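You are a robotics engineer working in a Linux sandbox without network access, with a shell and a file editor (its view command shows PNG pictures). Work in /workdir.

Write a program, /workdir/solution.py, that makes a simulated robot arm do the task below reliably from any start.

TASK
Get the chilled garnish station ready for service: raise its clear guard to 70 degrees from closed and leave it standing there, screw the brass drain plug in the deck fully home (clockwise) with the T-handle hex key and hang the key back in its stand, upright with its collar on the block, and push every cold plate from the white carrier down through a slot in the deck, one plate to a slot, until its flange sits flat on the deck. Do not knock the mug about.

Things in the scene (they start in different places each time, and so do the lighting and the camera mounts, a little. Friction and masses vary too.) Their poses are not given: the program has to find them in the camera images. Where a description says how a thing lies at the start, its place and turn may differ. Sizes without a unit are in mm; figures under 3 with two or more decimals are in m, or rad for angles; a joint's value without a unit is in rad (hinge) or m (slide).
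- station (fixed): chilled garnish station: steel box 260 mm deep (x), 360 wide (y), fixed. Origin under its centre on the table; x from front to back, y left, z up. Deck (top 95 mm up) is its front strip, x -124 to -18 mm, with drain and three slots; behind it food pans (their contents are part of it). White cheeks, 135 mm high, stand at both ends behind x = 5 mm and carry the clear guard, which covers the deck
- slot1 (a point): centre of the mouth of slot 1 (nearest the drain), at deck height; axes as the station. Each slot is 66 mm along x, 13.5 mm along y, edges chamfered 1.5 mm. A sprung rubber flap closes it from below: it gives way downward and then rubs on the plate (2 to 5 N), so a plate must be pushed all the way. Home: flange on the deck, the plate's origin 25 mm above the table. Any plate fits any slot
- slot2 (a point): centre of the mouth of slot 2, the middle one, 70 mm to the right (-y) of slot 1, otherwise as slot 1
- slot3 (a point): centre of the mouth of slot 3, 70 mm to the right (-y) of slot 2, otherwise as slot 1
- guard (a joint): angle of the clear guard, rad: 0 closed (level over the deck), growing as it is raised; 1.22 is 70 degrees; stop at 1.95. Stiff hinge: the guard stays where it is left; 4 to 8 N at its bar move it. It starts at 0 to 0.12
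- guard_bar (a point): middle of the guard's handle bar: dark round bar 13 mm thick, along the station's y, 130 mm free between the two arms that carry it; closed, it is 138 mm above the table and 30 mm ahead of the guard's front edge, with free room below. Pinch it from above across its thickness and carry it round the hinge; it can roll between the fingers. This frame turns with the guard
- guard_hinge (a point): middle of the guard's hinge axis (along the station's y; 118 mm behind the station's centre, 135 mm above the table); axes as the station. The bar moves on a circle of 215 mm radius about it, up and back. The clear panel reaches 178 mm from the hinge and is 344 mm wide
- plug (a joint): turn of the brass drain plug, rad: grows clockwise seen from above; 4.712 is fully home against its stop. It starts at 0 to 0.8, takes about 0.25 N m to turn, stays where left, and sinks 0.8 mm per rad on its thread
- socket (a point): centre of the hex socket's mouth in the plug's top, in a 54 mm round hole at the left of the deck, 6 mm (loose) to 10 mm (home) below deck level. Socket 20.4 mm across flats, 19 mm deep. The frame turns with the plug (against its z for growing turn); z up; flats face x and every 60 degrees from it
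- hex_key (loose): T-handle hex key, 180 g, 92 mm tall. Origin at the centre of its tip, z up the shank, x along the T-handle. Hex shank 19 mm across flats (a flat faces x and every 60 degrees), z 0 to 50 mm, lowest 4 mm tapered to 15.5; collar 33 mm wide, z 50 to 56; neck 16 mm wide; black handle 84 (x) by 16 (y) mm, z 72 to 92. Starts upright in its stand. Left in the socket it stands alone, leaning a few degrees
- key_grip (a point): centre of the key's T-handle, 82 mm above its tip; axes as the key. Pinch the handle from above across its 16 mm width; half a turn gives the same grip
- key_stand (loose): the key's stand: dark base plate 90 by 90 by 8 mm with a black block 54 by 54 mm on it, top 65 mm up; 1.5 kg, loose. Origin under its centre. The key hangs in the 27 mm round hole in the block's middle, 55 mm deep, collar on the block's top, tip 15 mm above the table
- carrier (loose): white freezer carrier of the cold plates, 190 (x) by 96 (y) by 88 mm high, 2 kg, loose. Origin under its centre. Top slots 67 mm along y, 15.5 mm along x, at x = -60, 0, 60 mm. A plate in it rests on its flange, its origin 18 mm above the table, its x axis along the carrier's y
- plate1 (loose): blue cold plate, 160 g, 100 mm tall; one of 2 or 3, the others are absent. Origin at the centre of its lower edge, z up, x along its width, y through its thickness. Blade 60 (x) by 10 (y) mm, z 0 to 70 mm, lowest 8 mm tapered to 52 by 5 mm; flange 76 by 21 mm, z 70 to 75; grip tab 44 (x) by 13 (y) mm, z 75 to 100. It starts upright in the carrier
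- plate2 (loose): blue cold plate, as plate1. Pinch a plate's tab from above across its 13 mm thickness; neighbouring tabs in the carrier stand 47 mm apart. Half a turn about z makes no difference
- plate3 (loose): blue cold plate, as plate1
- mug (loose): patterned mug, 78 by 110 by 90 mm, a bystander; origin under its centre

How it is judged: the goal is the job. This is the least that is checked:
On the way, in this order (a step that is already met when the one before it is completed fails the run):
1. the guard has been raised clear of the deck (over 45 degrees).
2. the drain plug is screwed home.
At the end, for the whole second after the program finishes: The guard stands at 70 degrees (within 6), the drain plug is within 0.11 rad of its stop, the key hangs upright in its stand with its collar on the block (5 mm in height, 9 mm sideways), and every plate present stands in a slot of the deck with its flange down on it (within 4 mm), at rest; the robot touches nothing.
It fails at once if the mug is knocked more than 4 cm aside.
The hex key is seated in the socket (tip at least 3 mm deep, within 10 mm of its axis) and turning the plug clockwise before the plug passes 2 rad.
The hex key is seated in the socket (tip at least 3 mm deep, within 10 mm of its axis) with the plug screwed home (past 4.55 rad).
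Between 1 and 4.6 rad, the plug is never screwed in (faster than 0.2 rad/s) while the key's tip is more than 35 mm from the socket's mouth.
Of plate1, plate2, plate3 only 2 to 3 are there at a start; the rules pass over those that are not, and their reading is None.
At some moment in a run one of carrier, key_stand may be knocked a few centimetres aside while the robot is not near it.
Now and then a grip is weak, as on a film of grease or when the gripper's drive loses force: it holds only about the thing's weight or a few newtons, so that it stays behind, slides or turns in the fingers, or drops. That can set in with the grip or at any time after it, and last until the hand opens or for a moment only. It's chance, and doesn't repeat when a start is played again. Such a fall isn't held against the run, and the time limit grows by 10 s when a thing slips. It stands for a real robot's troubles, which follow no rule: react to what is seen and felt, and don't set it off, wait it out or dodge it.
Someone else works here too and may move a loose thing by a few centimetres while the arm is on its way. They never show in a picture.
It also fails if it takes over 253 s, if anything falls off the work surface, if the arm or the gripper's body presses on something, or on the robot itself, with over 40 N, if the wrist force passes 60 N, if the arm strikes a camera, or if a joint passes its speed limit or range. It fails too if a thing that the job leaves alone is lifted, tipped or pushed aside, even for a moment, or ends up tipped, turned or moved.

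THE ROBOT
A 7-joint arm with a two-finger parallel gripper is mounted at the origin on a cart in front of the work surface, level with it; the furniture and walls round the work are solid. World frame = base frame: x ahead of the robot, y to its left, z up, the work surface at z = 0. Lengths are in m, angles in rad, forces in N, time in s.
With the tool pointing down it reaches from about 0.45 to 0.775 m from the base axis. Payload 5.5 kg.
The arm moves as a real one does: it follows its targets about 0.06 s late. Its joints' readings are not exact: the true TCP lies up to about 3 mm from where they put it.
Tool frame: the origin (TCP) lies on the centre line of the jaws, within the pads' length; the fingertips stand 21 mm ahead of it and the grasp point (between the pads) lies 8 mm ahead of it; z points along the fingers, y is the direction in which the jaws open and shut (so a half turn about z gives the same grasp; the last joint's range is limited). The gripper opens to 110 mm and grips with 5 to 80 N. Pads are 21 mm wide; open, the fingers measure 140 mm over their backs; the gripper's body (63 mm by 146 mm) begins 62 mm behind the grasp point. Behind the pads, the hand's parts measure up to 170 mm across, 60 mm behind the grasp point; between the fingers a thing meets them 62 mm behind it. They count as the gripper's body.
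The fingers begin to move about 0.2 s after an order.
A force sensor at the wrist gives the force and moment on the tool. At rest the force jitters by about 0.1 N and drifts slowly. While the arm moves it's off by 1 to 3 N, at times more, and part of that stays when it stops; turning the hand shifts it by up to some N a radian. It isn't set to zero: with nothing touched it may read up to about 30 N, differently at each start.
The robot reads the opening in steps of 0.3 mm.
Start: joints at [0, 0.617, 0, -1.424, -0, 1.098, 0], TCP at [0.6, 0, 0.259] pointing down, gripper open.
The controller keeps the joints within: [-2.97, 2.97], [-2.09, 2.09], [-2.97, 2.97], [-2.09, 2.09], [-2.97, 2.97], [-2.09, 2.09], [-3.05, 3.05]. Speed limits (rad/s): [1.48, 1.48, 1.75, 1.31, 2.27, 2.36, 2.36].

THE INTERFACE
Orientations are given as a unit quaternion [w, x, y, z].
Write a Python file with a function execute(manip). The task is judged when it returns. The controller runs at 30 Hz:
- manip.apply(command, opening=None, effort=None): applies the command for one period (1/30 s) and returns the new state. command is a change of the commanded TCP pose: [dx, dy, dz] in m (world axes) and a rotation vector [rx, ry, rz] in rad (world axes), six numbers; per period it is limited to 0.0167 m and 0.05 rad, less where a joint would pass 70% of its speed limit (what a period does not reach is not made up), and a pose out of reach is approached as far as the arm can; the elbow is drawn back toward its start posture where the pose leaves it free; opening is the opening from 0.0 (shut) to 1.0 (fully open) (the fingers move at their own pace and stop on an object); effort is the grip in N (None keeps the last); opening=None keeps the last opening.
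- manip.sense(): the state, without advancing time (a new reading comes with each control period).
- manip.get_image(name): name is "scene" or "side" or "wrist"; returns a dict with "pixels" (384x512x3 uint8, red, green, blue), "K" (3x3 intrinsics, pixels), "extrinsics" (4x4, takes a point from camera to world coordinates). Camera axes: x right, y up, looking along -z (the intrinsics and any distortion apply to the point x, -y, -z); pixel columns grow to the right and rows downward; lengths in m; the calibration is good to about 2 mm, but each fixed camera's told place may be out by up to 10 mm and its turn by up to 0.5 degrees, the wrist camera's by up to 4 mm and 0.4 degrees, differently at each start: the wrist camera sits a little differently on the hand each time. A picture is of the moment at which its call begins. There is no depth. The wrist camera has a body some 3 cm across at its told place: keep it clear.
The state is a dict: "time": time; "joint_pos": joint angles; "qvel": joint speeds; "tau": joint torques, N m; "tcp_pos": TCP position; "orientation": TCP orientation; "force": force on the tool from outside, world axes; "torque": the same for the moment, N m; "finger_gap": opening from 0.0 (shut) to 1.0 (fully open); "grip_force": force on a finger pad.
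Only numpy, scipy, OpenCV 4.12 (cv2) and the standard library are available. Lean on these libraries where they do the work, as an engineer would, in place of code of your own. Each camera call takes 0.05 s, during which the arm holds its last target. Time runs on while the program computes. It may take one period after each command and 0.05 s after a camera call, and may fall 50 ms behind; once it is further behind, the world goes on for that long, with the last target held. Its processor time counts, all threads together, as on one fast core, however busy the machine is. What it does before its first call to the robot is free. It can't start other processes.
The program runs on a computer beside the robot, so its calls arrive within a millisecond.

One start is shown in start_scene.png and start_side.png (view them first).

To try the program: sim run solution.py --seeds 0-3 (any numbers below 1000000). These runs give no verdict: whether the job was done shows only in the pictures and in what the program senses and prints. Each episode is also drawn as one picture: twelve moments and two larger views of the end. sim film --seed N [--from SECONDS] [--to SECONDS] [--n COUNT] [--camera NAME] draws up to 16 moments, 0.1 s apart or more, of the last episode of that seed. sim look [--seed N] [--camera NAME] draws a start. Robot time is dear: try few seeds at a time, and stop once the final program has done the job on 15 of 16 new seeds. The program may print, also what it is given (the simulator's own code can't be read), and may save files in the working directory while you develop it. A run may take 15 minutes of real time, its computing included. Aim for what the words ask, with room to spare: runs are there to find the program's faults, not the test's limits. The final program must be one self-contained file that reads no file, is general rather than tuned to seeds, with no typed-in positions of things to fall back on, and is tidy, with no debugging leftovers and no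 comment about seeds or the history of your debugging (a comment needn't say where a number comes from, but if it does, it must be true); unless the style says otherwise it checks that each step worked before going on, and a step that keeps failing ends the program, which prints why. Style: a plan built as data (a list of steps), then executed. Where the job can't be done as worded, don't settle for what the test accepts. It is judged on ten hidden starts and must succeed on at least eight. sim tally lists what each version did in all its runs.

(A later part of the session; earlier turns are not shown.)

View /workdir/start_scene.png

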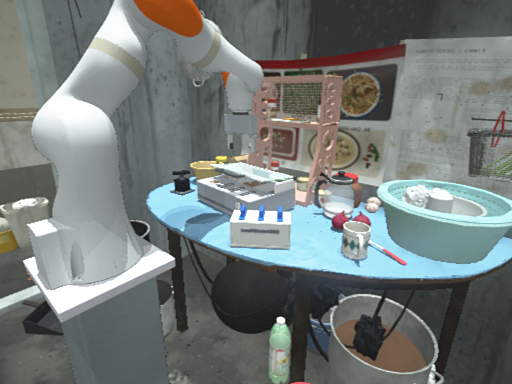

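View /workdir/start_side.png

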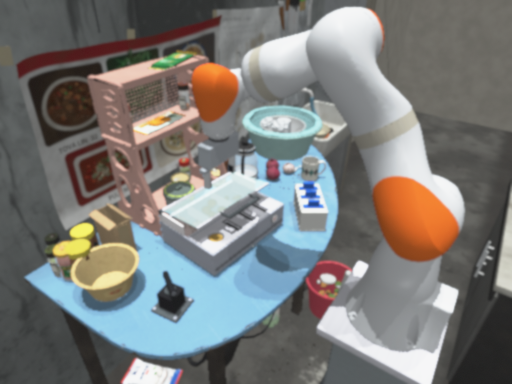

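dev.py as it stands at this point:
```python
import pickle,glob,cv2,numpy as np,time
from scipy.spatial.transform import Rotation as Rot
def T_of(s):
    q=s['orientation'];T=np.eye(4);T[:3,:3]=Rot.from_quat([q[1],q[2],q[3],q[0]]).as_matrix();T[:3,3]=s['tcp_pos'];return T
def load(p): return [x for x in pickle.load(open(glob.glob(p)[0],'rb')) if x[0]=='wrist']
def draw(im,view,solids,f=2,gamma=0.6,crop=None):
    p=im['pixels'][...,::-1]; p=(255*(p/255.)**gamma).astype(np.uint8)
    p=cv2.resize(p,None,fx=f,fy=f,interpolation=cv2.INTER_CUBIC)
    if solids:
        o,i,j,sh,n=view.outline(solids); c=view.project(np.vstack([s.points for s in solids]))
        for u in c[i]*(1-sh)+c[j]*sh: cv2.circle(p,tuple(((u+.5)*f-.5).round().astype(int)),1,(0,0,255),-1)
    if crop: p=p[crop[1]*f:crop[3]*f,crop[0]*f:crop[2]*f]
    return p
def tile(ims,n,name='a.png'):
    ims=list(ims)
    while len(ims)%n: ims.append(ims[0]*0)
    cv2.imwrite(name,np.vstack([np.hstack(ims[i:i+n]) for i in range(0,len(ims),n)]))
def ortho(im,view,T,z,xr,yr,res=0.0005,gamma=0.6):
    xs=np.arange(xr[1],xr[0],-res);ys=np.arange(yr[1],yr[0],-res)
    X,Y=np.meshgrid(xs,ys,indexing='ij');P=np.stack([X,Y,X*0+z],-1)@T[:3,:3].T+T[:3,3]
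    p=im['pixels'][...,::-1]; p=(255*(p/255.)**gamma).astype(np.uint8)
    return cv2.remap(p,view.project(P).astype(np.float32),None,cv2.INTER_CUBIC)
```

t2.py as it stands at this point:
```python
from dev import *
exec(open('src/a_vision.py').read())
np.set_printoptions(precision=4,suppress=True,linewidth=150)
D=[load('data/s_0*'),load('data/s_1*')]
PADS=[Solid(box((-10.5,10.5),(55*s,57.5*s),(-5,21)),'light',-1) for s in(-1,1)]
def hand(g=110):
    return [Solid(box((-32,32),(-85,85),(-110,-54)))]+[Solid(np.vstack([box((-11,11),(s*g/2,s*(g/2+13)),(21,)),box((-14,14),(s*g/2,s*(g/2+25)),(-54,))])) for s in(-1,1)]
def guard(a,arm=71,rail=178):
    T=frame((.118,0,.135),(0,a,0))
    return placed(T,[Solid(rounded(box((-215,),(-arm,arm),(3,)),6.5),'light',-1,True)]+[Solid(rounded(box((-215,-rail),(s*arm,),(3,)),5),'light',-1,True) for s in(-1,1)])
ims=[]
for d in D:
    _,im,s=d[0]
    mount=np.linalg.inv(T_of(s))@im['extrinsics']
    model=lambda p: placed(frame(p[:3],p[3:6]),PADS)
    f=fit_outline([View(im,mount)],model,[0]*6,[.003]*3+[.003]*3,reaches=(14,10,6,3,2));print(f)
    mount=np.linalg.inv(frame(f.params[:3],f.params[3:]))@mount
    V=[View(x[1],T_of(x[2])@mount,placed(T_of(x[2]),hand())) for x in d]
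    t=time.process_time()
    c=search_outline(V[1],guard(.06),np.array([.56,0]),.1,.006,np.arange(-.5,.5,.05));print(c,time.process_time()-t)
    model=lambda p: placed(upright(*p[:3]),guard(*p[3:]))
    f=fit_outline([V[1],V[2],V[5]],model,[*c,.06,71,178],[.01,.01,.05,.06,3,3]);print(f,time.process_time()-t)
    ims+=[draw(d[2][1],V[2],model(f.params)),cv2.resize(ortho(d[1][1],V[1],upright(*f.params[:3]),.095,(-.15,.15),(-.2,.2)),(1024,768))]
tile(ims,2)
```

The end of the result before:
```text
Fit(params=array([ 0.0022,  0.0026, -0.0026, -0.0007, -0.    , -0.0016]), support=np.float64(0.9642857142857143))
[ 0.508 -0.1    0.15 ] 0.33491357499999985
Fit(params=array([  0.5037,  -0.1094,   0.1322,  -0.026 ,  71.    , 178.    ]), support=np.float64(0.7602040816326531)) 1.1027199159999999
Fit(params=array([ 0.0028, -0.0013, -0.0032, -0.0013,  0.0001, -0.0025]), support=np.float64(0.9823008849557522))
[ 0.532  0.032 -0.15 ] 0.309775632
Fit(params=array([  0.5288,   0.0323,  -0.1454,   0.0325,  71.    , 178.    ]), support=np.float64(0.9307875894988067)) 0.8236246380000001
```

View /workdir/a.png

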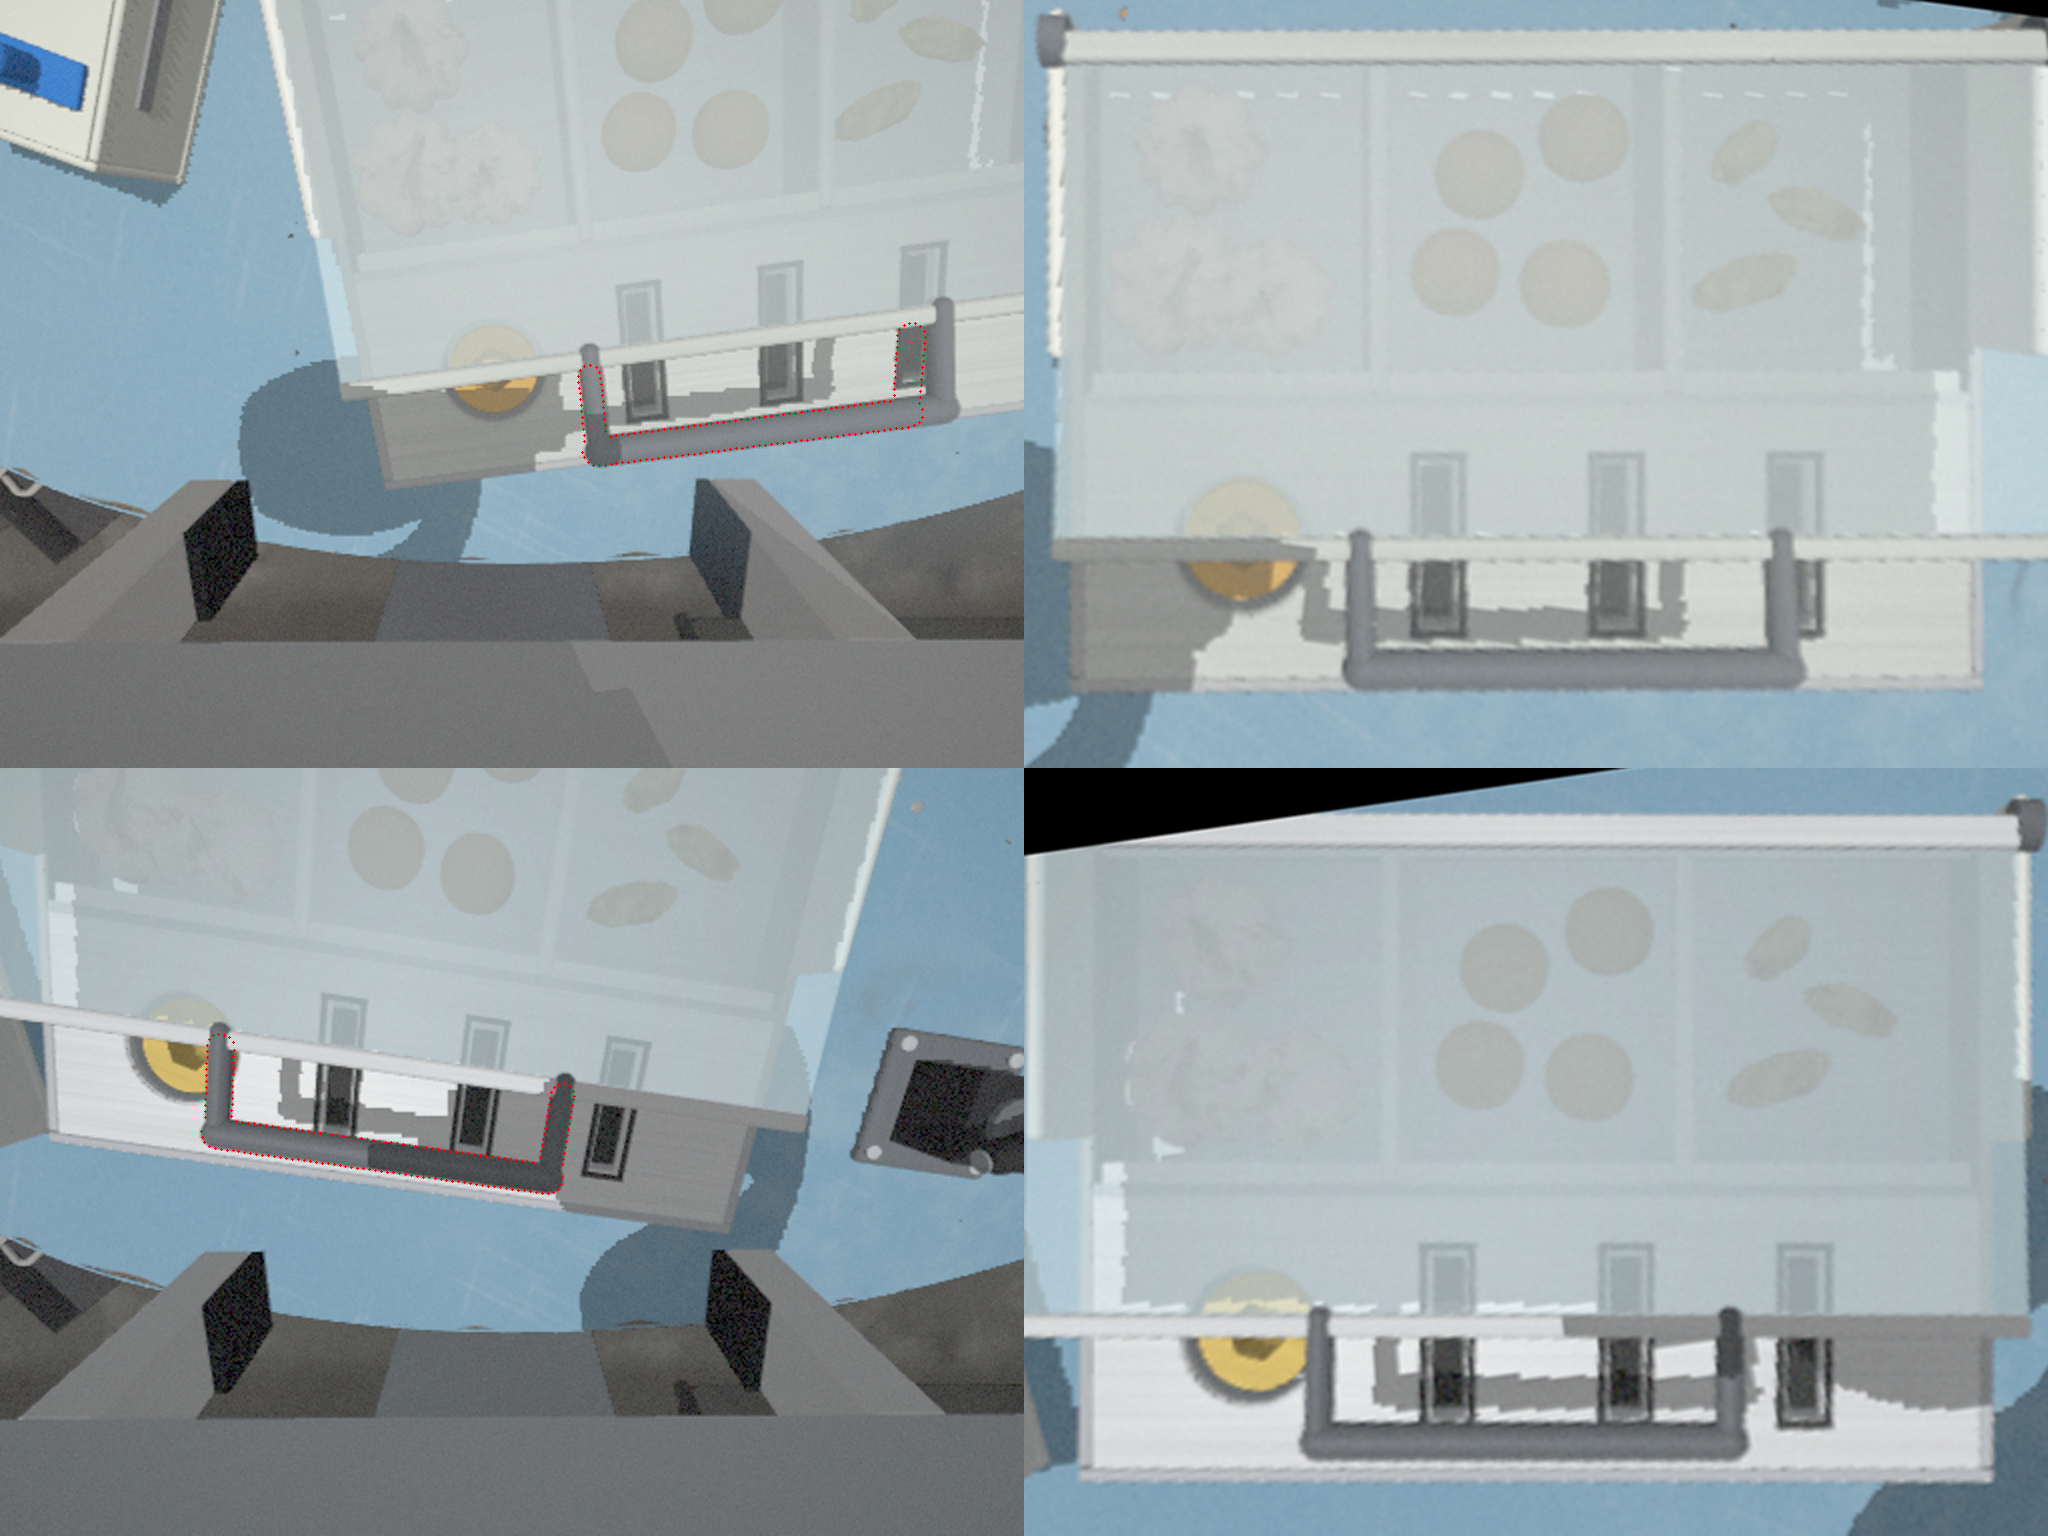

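```bash
cd /workdir; cat > t2.py <<'E'
from dev import *
exec(open('src/a_vision.py').read())
np.set_printoptions(precision=4,suppress=True,linewidth=150)
D=[load('data/s_0*'),load('data/s_1*')]
PADS=[Solid(box((-10.5,10.5),(55*s,57.5*s),(-5,21)),'light',-1) for s in(-1,1)]
def hand(g=110):
    return [Solid(box((-32,32),(-85,85),(-110,-54)))]+[Solid(np.vstack([box((-11,11),(s*g/2,s*(g/2+13)),(21,)),box((-14,14),(s*g/2,s*(g/2+25)),(-54,))])) for s in(-1,1)]
def guard(a,arm=70,z=3):
    T=frame((.118,0,.135),(0,a,0))
    return placed(T,[Solid(rounded(box((-215,),(-arm,arm),(z,)),6.5),'light',-1,True)]+[Solid(rounded(box((-215,-178),(s*arm,),(z,)),4.5),'light',-1,True) for s in(-1,1)])
def deck(sx=-71,sl=36,sw=11,py=110,pr=22.5,fx=-128,w=178):
    return [Solid(box((sx-sl,sx+sl),(y-sw,y+sw),(95,)),'light',-1) for y in (35,-35,-105)]+[Solid(prism(pr,[89])+[sx*MM,py*MM,0],'brass',1),
      Solid(box((fx,128),(-w,w),(0,95)),'tint',-1)]
ims=[]
for d in D:
    _,im,s=d[0]
    mount=np.linalg.inv(T_of(s))@im['extrinsics']
    model=lambda p: placed(frame(p[:3],p[3:6]),PADS)
    f=fit_outline([View(im,mount)],model,[0]*6,[.003]*3+[.003]*3,reaches=(14,10,6,3,2));print(f)
    mount=np.linalg.inv(frame(f.params[:3],f.params[3:]))@mount
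    V=[View(x[1],T_of(x[2])@mount,placed(T_of(x[2]),hand())) for x in d]
    t=time.process_time()
    c=search_outline(V[1],deck(),np.array([.54,0]),.15,.008,np.arange(-.5,.5,.05));print(c,time.process_time()-t)
    model=lambda p: placed(upright(*p[:3]),deck())
    f=fit_outline([V[1],V[2]],model,c,[.01,.01,.05]);print(f,time.process_time()-t)
    S=upright(*f.params)
    for a in (0,.06,.12):
        g=fit_outline([V[1],V[2]],lambda p:placed(S,guard(p[0])),[a],[.05]);print(g)
    model=lambda p: placed(upright(*p[:3]),guard(*p[3:5])+deck(*p[5:]))
    f=fit_outline([V[1],V[2],V[5]],model,[*f.params,g.params[0],70,-71,36,11,110,22.5,-128,178],[.01,.01,.05,.05]+[2]*8);print(f,time.process_time()-t)
    ims+=[draw(d[k][1],V[k],model(f.params)) for k in(1,2)]
tile(ims,2)
E
python3 t2.py
```

View /workdir/a.png

```text
Fit(params=array([ 0.0022,  0.0026, -0.0026, -0.0007, -0.    , -0.0016]), support=np.float64(0.9642857142857143))
[ 0.51  -0.102  0.15 ] 1.069121608
Fit(params=array([ 0.5119, -0.1043,  0.1338]), support=np.float64(0.579841449603624)) 1.174494978
Fit(params=array([0.0871]), support=np.float64(0.7114093959731543))
Fit(params=array([0.0872]), support=np.float64(0.7171717171717171))
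Fit(params=array([0.0873]), support=np.float64(0.7171717171717171))
Fit(params=array([   0.5137,   -0.1041,    0.1332,    0.1126,   70.    ,  -72.9286,   36.5341,   11.2465,  111.0815,   23.5014, -130.0144,  178.2646]), support=np.float64(0.756940160394818)) 4.5183661630000005
Fit(params=array([ 0.0028, -0.0013, -0.0032, -0.0013,  0.0001, -0.0025]), support=np.float64(0.9823008849557522))
[ 0.526  0.034 -0.15 ] 1.0358060389999997
Fit(params=array([ 0.5285,  0.0321, -0.1457]), support=np.float64(0.6616862326574173)) 1.1444644669999997
Fit(params=array([0.0289]), support=np.float64(0.7602739726027398))
Fit(params=array([0.029]), support=np.float64(0.7636986301369864))
Fit(params=array([0.0291]), support=np.float64(0.7602739726027398))
Fit(params=array([   0.5299,    0.0319,   -0.1458,    0.0531,   70.    ,  -72.3764,   36.4035,   11.1107,  110.3024,   23.852 , -129.6211,  178.2783]), support=np.float64(0.7565066512434934)) 5.996119054
```

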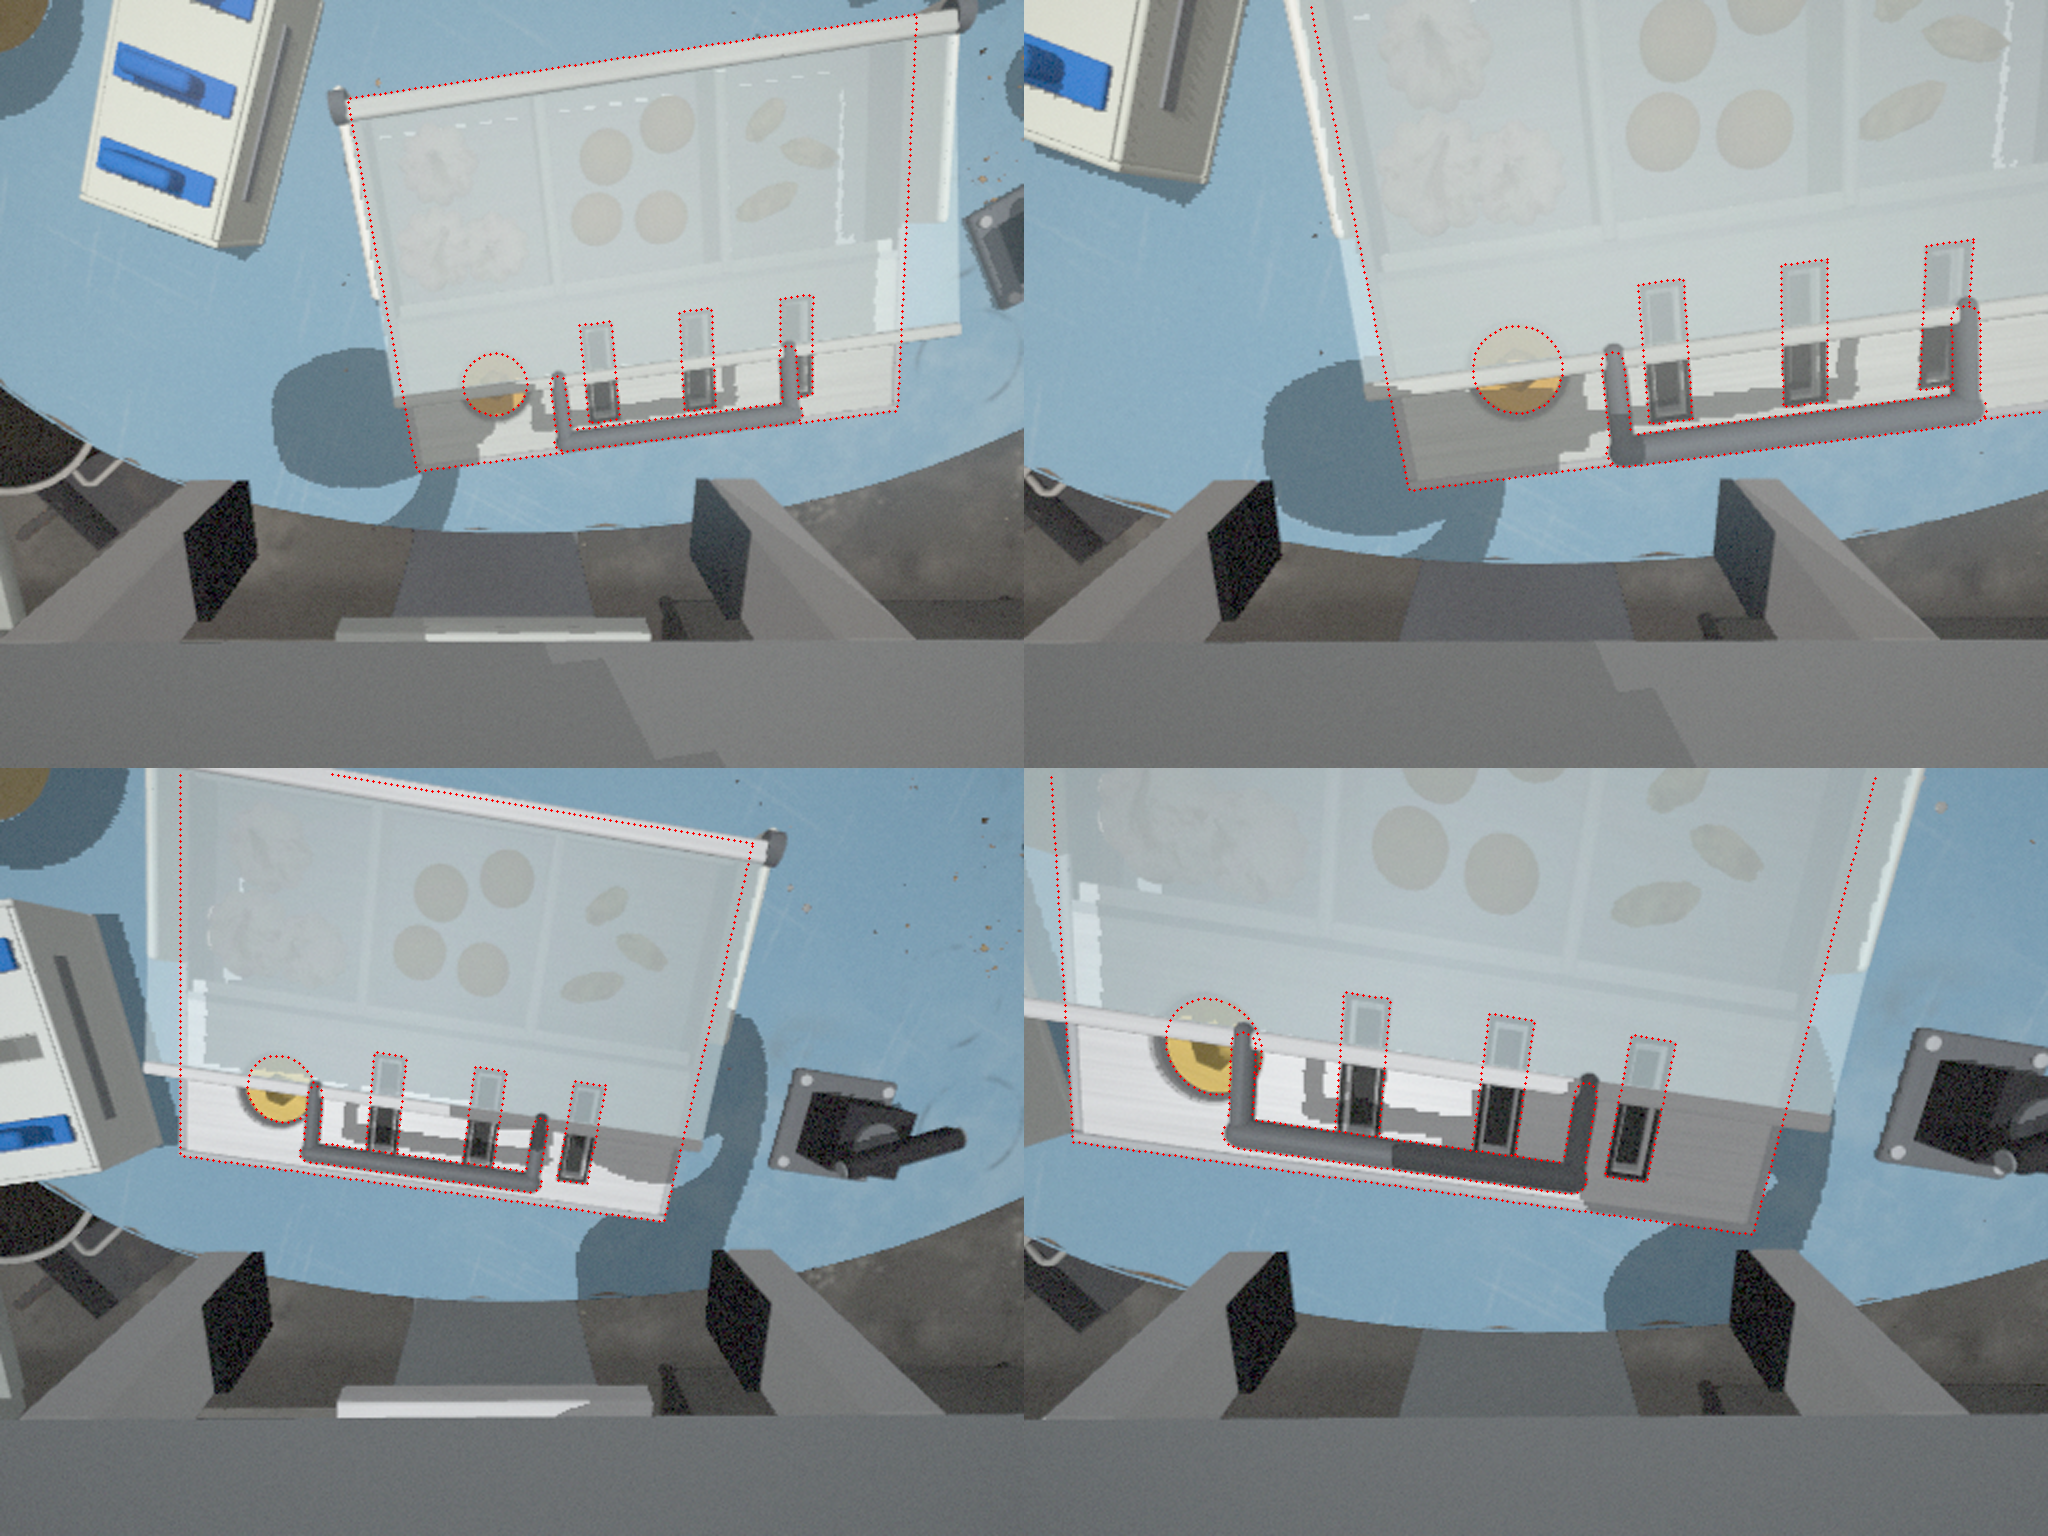

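```bash
cd /workdir; cat > src/b_models.py <<'E'


# ---------------------------------------------------------------- shapes of things

# The hand frame has its origin at the grasp point, z up the fingers, x toward the wrist camera
# and y along the jaws' travel.
TOOL_TO_HAND = frame((0, 0, 8 * MM), (0, np.pi, 0))
FULL_GAP = 110.0
PADS = [Solid(box((-10.5, 10.5), (55 * s, 57.5 * s), (-13, 13)), "light", -1) for s in (-1, 1)]


def hand_solids(gap):
    fingers = [box((-11, 11), (s * gap / 2, s * (gap / 2 + 15)), (-13, 75)) for s in (-1, 1)]
    return [Solid(points) for points in fingers + [box((-32, 32), (-85, 85), (75, 100))]]


DECK_Z = 0.095
DECK_X = -0.071
SLOT_YS = (0.035, -0.035, -0.105)
SOCKET_Y = 0.110
SLOT_RIMS = [Solid(box((-36.4, 36.4), (-11.1, 11.1), (0,)) + (DECK_X, y, DECK_Z), "light", -1)
             for y in SLOT_YS]
PLUG_TOP = Solid(prism(23.5, [-6]) + (DECK_X, SOCKET_Y, DECK_Z), "brass", 1)
STATION_BODY = Solid(box((-128.5, 128.5), (-178.3, 178.3), (0, 95)), "tint", -1)
STATION = SLOT_RIMS + [PLUG_TOP, STATION_BODY]

HINGE = np.array([0.118, 0.0, 0.135])
BAR = np.array([-0.215, 0.0, 0.003])
GUARD_HANDLE = [Solid(rounded(box((-215,), (-70, 70), (3,)), 6.5), "light", -1, True)] + [
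    Solid(rounded(box((-215, -178), (y,), (3,)), 4.5), "light", -1, True) for y in (-70, 70)]
GUARD_GOAL = np.radians(70)


def guard_frame(angle):
    return frame(HINGE, (0, angle, 0))


PLATE = [Solid(box((-22, 22), (-6.5, 6.5), (75, 100)), "blue", 1, True),
         Solid(box((-38, 38), (-10.5, 10.5), (70, 75)), "blue", 1, True)]
STAND_BASE = Solid(box((-45, 45), (-45, 45), (0, 8)), "tint", -1)
E
cat > src/c_arm.py <<'E'


# ---------------------------------------------------------------- the arm

PERIOD = 1 / 30


class StepFailed(Exception):
    """A step did not have its effect; the text says why."""


def pose_matrix(pose):
    """A hand pose is (x, y, z, yaw, pitch, roll); its yaw is not wrapped."""
    return frame(pose[:3], Rotation.from_euler("ZYX", pose[3:]).as_rotvec())


def beyond(values, band):
    """The part of each value that lies outside a dead band."""
    return values - np.clip(values, -band, band)


class Arm:
    def __init__(self, manip):
        self.manip = manip
        self.state = manip.sense()
        self.pose = np.zeros(6)
        self.adopt_pose()
        self.mount = None
        self.zero = np.zeros(6)

    @property
    def hand(self):
        """The hand frame as measured."""
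        w, x, y, z = self.state["orientation"]
        return frame(self.state["tcp_pos"], Rotation.from_quat([x, y, z, w]).as_rotvec()) @ TOOL_TO_HAND

    @property
    def gap(self):
        return self.state["finger_gap"] * FULL_GAP

    @property
    def wrench(self):
        """Force and moment on the tool since the last tare."""
        return np.r_[self.state["force"], self.state["torque"]] - self.zero

    def adopt_pose(self):
        angles = Rotation.from_matrix(self.hand[:3, :3]).as_euler("ZYX")
        self.pose = np.r_[self.hand[:3, 3], self.pose[3:] + wrap(angles - self.pose[3:])]

    def command(self, pose, **gripper):
        turn = pose_matrix(pose)[:3, :3] @ pose_matrix(self.pose)[:3, :3].T
        tool = [(pose_matrix(p) @ np.linalg.inv(TOOL_TO_HAND))[:3, 3] for p in (self.pose, pose)]
        self.state = self.manip.apply(np.r_[tool[1] - tool[0], cv2.Rodrigues(turn)[0][:, 0]], **gripper)
        self.pose = np.array(pose, float)

    def wait(self, seconds):
        """Hold still and return the mean wrench."""
        readings = []
        for _ in range(max(1, round(seconds / PERIOD))):
            self.command(self.pose)
            readings.append(self.wrench)
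        return np.mean(readings, axis=0)

    def tare(self):
        self.zero = self.zero + self.wait(0.2)

    def set_gap(self, gap, effort=None, wait=True):
        self.command(self.pose, opening=gap / FULL_GAP, effort=effort)
        if wait:
            self.wait(0.3)
            for _ in range(30):
                before = self.gap
                self.wait(0.1)
                if abs(self.gap - before) < 0.35:
                    break

    def yaw_for(self, position, yaw, period, wrist=0.0):
        """Of the yaws a period apart, the one that puts the last joint nearest to `wrist`."""
        wanted = np.arctan2(position[1], position[0]) - wrist
        return wanted + wrap(yaw - wanted, period)

    def move(self, *waypoints, speed=0.25, spin=1.1, limit=20.0):
        """Go through poses (x, y, z, yaw[, pitch, roll]) in free space, cutting corners slightly."""
        path = [self.pose]
        for waypoint in waypoints:
            goal = np.r_[waypoint, np.zeros(6 - len(waypoint))]
            change = goal - path[-1]
            seconds = max(np.linalg.norm(change[:3]) / speed, np.linalg.norm(change[3:]) / spin)
            path += list(np.linspace(path[-1], goal, int(seconds / PERIOD) + 2)[1:])
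        path = np.array(path[:1] * 10 + path + path[-1:] * 10)
        window = np.hanning(13)[1:-1]
        path = np.column_stack([np.convolve(c, window / window.sum(), "valid") for c in path.T])
        before = self.wrench[:3]
        for pose in path[1:]:
            self.command(pose)
            if np.linalg.norm(self.wrench[:3] - before) > limit + np.linalg.norm(before[:3]) * 0:
                raise StepFailed("the hand met something on its way")
        self.wait(0.2)

    def look(self, held=()):
        """A wrist picture; `held` are solids in the hand frame that block the view."""
        self.state = self.manip.sense()
        hand, blockers = self.hand, hand_solids(self.gap) + list(held)
        return View(self.manip.get_image("wrist"), hand @ self.mount, placed(hand, blockers))

    def calibrate_camera(self):
        """Correct the wrist camera's told place from where it sees the open pads."""
        self.state = self.manip.sense()
        image = self.manip.get_image("wrist")
        told = np.linalg.inv(self.hand) @ np.array(image["extrinsics"])
        fit = fit_outline([View(image, told)], lambda p: placed(frame(p[:3], p[3:]), PADS),
                          np.zeros(6), [0.003] * 6, reaches=(16, 12, 8, 4, 2), faint=0.1)
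        if fit.support < 0.7:
            raise StepFailed("the pads are not clear in the wrist picture")
        self.mount = np.linalg.inv(frame(fit.params[:3], fit.params[3:])) @ told
E
cat > src/rec.py <<'E'


class Rec:
    def __init__(s,m): s.m=m; s.states=[]; s.images=[]
    def sense(s): return s.m.sense()
    def apply(s,c,opening=None,effort=None):
        st=s.m.apply(c,opening=opening,effort=effort); s.states.append((np.array(c),st)); return st
    def get_image(s,n):
        st=s.m.sense(); im=s.m.get_image(n); s.images.append((n,im,st)); return im
_execute=execute
def execute(manip):
    import pickle,traceback
    np.set_printoptions(precision=4,suppress=True,linewidth=170)
    r=Rec(manip); name='data/r_%d'%(abs(manip.sense()['force'][0])*10+1000*int(abs(manip.sense()['force'][1])))
    import os; name+='_%d'%(int.from_bytes(os.urandom(2),'big')); print(name)
    try: _execute(r)
    except Exception: print(traceback.format_exc())
    finally:
        pickle.dump(r.images,open(name+'.pkl','wb')); pickle.dump(r.states,open(name+'.st','wb'))
E
cat > src/s2.py <<'E'

def blobs(mask,least):
    n,lab,st,c=cv2.connectedComponentsWithStats(mask.astype(np.uint8))
    return [(lab==k,c[k]) for k in range(1,n) if st[k,4]>=least]
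def execute(manip):
    arm=Arm(manip); arm.calibrate_camera(); print(arm.mount)
    arm.move((.5,0,.38,0)); v1=arm.look()
    c=search_outline(v1,STATION,np.array([.54,0]),.15,.008,np.arange(-.5,.5,.05))
    f=fit_outline([v1],lambda p:placed(upright(*p),STATION),c,[.01,.01,.05]);print(f,arm.state['time'])
    S=upright(*f.params);yaw=f.params[2]
    things=[]
    for s in(1,-1):
        arm.move((.55,.3*s,.38,0)); v=arm.look()
        bl=blobs((v.channels['blue']>.6)&(v.clear>0),100)
        if bl: things.append(v.on_plane(np.mean([b[1] for b in bl],0),.1))
        else:
            table=v.channels['tint']>.35
            raw=manip.images[-1][1]['pixels'].astype(float).sum(2)
            dark=cv2.morphologyEx(((cv2.blur(raw,(3,3))<110)&(v.clear>0)&~table).astype(np.uint8),cv2.MORPH_OPEN,np.ones((5,5)))
            cand=[(table[(cv2.dilate(b.astype(np.uint8),np.ones((41,41)))>0)&~b].mean(),c) for b,c in blobs(dark,400)]
            print(cand); things.append(v.on_plane(max(cand,key=lambda x:x[0])[1],.07))
    print(things)
    bar=lambda a: moved(S@guard_frame(a),BAR)
    p=bar(.06); hy=arm.yaw_for(p,yaw+np.pi/2,np.pi)
    arm.set_gap(26,wait=False)
    arm.move((*moved(S,(-.06,0,.26)),yaw)); v2=arm.look()
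    arm.move((*p[:2],.23,hy)); v3=arm.look()
    f=fit_outline([v1,v2,v3],lambda p:placed(upright(*p),STATION),f.params,[.01,.01,.05],reaches=(4,2));print(f)
    S=upright(*f.params)
    g=fit_outline([v2,v3],lambda p:placed(S@frame((p[1],p[2],0))@guard_frame(p[0]),GUARD_HANDLE),[.06,0,0],[.06,.002,.002],reaches=(10,6,4,2));print(g,arm.state['time'])
    S=S@frame((*g.params[1:],0)); a0=g.params[0]
    p=bar(a0)-[0,0,.003]
    arm.move((*p[:2],p[2]+.035,hy)); arm.move((*p,hy),speed=.06,limit=12); arm.tare()
    print(arm.state['joint_pos'],arm.hand[:3,3]-p)
    arm.set_gap(0,25); print(arm.gap,arm.wrench,arm.state['time'])
    off=np.array([0,0,-.003])
    u=np.linspace(0,1,150);u=u*u*(3-2*u)
    for k,a in enumerate(a0+(GUARD_GOAL-a0)*u):
        rad=S[:3,:3]@[-np.cos(a),0,np.sin(a)]
        off=off+rad*np.clip(beyond(arm.wrench[:3]@rad,3)*.02*MM,-.0005,.0005)
        arm.command(np.r_[bar(a)+off,hy,0,0])
        if k%10==0: print(round(a,2),arm.gap,(arm.wrench[:3]@S[:3,:3]).round(1),off*1e3,arm.state['grip_force'])
    arm.wait(.2); arm.look(); arm.set_gap(26)
    arm.move(arm.pose[:4]+[0,0,.05,0]); arm.look()
    q=moved(S,(DECK_X,0,.39)); arm.move((*q,hy)); arm.set_gap(110,wait=False)
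    arm.move((*moved(S,(-.09,0,.39)),yaw)); arm.look()
    arm.move((*moved(S,(-.09,0,.24)),yaw)); arm.look()
    for dy in (0,np.pi/2,2.6,-np.pi/2):
        arm.move((*moved(S,(-.08,.09,.19)),yaw+dy)); arm.look()
    arm.move((*moved(S,(-.085,SOCKET_Y,.14)),yaw)); arm.look()
    arm.move((*moved(S,(-.09,0,.25)),yaw));arm.move((*moved(S,(-.09,0,.39)),yaw))
    for t in things:
        arm.move((t[0]-.04,t[1],.39,0),(t[0]-.04,t[1],.22,0)); arm.look()
        arm.move((t[0]-.0,t[1],.16,0)); arm.look()
        arm.move((t[0],t[1],.39,0))
    print(arm.state['time'])
E
cat src/a_vision.py src/b_models.py src/c_arm.py src/s2.py src/rec.py > run.py; time sim run run.py --seeds 0-2
```

```text
seed 0: ran (49.52 s, 0.23 s of it while the program computed)
  peaks (forces smoothed over 0.04 s; joint_speed as a share of its limit): {'wrist_N': 10.67, 'joint_speed': 0.59}; upsets: ['carrier knocked at 44.5 s']
  printed:
    data/r_18095_41694
    [[-0.0014  0.9617  0.2741  0.0716]
     [-1.     -0.0018  0.0015 -0.0024]
     [ 0.0019 -0.2741  0.9617  0.1221]
     [ 0.      0.      0.      1.    ]]
    Fit(params=array([ 0.5296,  0.0321, -0.1474]), support=np.float64(0.7962184873949579)) 1.25
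    [(np.float64(0.672125883108542), array([249.9465,  19.6218])), (np.float64(0.7544951590594744), array([244.0486, 234.1252]))]
    [array([0.5064, 0.3489, 0.1   ]), array([ 0.4377, -0.295 ,  0.07  ])]
    Fit(params=array([ 0.5288,  0.032 , -0.1461]), support=np.float64(0.6679273827534039))
    Fit(params=array([ 0.0542,  0.0016, -0.001 ]), support=np.float64(0.7614678899082569)) 10.45
    [-0.0264  0.48    0.1559 -2.0074 -0.1169  0.6624 -1.219 ] [-0.  0. -0.]
    12.498190045248869 [ 4.2306 -1.273  -1.7742 -0.2049 -0.7611 -0.0117] 13.0
    0.05 12.498190045248869 [ 4.2 -0.6 -1.6] [ 0.0289 -0.0042 -3.0016] 24.999803602695465
    0.07 12.498190045248869 [ 3.3 -0.5 -7. ] [ 0.2649 -0.039  -3.0158] 25.0001522898674
    0.11 12.498190045248869 [ 3.  -0.1 -8. ] [ 0.4113 -0.0605 -3.0292] 25.000139772892
    0.18 12.498190045248869 [ 1.6  0.3 -7.6] [ 0.4419 -0.065  -3.0331] 25.000269412994385
    0.26 12.498190045248869 [ 0.5  0.5 -7.9] [ 0.479  -0.0705 -3.0411] 24.99998152256012
    0.36 12.498190045248869 [-2.1  0.9 -7.5] [ 0.4852 -0.0714 -3.0429] 24.999133944511414
    0.47 12.498190045248869 [-7.2  1.  -4.7] [ 0.4465 -0.0657 -3.0236] 25.005478262901306
    0.59 12.498190045248869 [-8.8  0.5 -2.8] [ 0.0532 -0.0078 -2.7895] 25.005122423171997
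    0.7 12.498190045248869 [-11.6   0.8   0.7] [-0.4671  0.0687 -2.3928] 25.00589668750763
    0.82 12.498190045248869 [-10.7   0.4   1.8] [-1.0869  0.1599 -1.7913] 25.005747377872467
    0.93 12.498190045248869 [-9.8 -0.9  2.2] [-1.6436  0.2418 -1.1133] 25.00009059906006
    1.02 12.498190045248869 [-9.9  0.4  2.7] [-2.1408  0.315  -0.3653] 25.00010222196579
    1.11 12.498190045248869 [-9.  -0.6  4.2] [-2.52    0.3707  0.3349] 25.000092387199402
    1.17 12.498190045248869 [-7.9 -0.6  2.5] [-2.7946  0.4111  0.9399] 25.000115633010864
    1.21 12.498190045248869 [-8.  -0.6  2.6] [-2.958   0.4352  1.3561] 25.000043213367462
    48.2167
seed 1: ran (7.72 s, 0.28 s of it while the program computed)
  peaks (forces smoothed over 0.04 s; joint_speed as a share of its limit): {'wrist_N': 2.8, 'joint_speed': 0.41}
  printed:
    data/r_17029_20771
    [[-0.0004  0.9616  0.2744  0.0711]
     [-1.     -0.0008  0.0012 -0.0063]
     [ 0.0014 -0.2744  0.9616  0.1226]
     [ 0.      0.      0.      1.    ]]
    Fit(params=array([ 0.5127, -0.1043,  0.1339]), support=np.float64(0.7076923076923077)) 1.25
    [(np.float64(0.13907858035971915), array([ 97.557 , 211.5492]))]
    []
    Traceback (most recent call last):
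      File "/workdir/run.py", line 465, in execute
        try: _execute(r)
             ~~~~~~~~^^^
      File "/workdir/run.py", line 414, in execute
        print(cand); things.append(v.on_plane(max(cand,key=lambda x:x[0])[1],.07))
                                              ~~~^^^^^^^^^^^^^^^^^^^^^^^^
    ValueError: max() iterable argument is empty
seed 2: ran (48.9 s, 0.22 s of it while the program computed)
  peaks (forces smoothed over 0.04 s; joint_speed as a share of its limit): {'wrist_N': 10.38, 'joint_speed': 0.63}
  printed:
    data/r_6007_6853
    [[ 0.0025  0.9616  0.2744  0.0725]
     [-1.      0.0024  0.0008 -0.0031]
     [ 0.0001 -0.2744  0.9616  0.1238]
     [ 0.      0.      0.      1.    ]]
    Fit(params=array([ 0.5513, -0.0696, -0.1078]), support=np.float64(0.4488517745302714)) 1.25
    [(np.float64(0.6571518193224593), array([252.3941,  20.2472])), (np.float64(0.7614485222474829), array([295.5718, 203.6237])), (np.float64(0.0), array([314.7958, 318.0592]))]
    [array([0.4336, 0.2332, 0.1   ]), array([ 0.4874, -0.3734,  0.07  ])]
    Fit(params=array([ 0.5488, -0.0698, -0.1268]), support=np.float64(0.6656441717791411))
    Fit(params=array([0.0438, 0.0013, 0.0002]), support=np.float64(0.7961783439490446)) 10.0333
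    [ 0.0069  0.5188 -0.164  -1.9478  0.1283  0.6848  1.4432] [-0. -0.  0.]
    12.498190045248869 [ 4.6461 -0.0152 -2.0683 -0.0206 -0.8631 -0.2184] 12.6167
    0.04 12.498190045248869 [ 4.4  0.4 -2. ] [ 0.0336 -0.0043 -3.0015] 24.9861940741539
    0.06 12.498190045248869 [ 3.7  1.1 -7. ] [ 0.2693 -0.0343 -3.0131] 24.98457044363022
    0.1 12.498190045248869 [ 2.9  1.8 -7.7] [ 0.449  -0.0572 -3.0272] 25.001224279403687
    0.17 12.498190045248869 [ 2.4  0.9 -6.9] [ 0.5158 -0.0658 -3.0362] 25.00893473625183
    0.25 12.498190045248869 [ 0.   1.5 -7.3] [ 0.547  -0.0697 -3.0425] 25.012823045253754
    0.35 12.498190045248869 [-1.   1.8 -6.9] [ 0.547  -0.0697 -3.0425] 25.006729066371918
    0.46 12.498190045248869 [-6.7  1.9 -3.9] [ 0.5355 -0.0683 -3.0367] 25.026409327983856
    0.58 12.498190045248869 [-9.2  1.  -3.4] [ 0.1216 -0.0155 -2.7889] 25.013515949249268
    0.7 12.498190045248869 [-9.7  1.7 -0.7] [-0.4051  0.0516 -2.3862] 25.013815462589264
    0.81 12.498190045248869 [-9.4  2.   0.8] [-0.9675  0.1233 -1.844 ] 25.018068552017212
    0.92 12.498190045248869 [-9.5  1.4  1.8] [-1.5064  0.192  -1.1959] 25.01956343650818
    1.02 12.498190045248869 [-9.3  2.2  3.1] [-1.9985  0.2548 -0.4599] 25.02075344324112
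    1.11 12.498190045248869 [-8.6  2.1  3.2] [-2.3731  0.3025  0.2266] 25.02160996198654
    1.17 12.498190045248869 [-7.8  2.2  1.8] [-2.6559  0.3386  0.8479] 25.022066831588745
    1.21 12.498190045248869 [-7.3  2.8  2.6] [-2.8171  0.3591  1.2571] 25.022514760494232
    47.6
seed 0 drawn, picture: /workdir/pics/film_5_0.png
seed 1 drawn, picture: /workdir/pics/film_5_1.png
seed 2 drawn, picture: /workdir/pics/film_5_2.png
3 run

real	4m31.292s
user	0m0.078s
sys	0m0.035s
```

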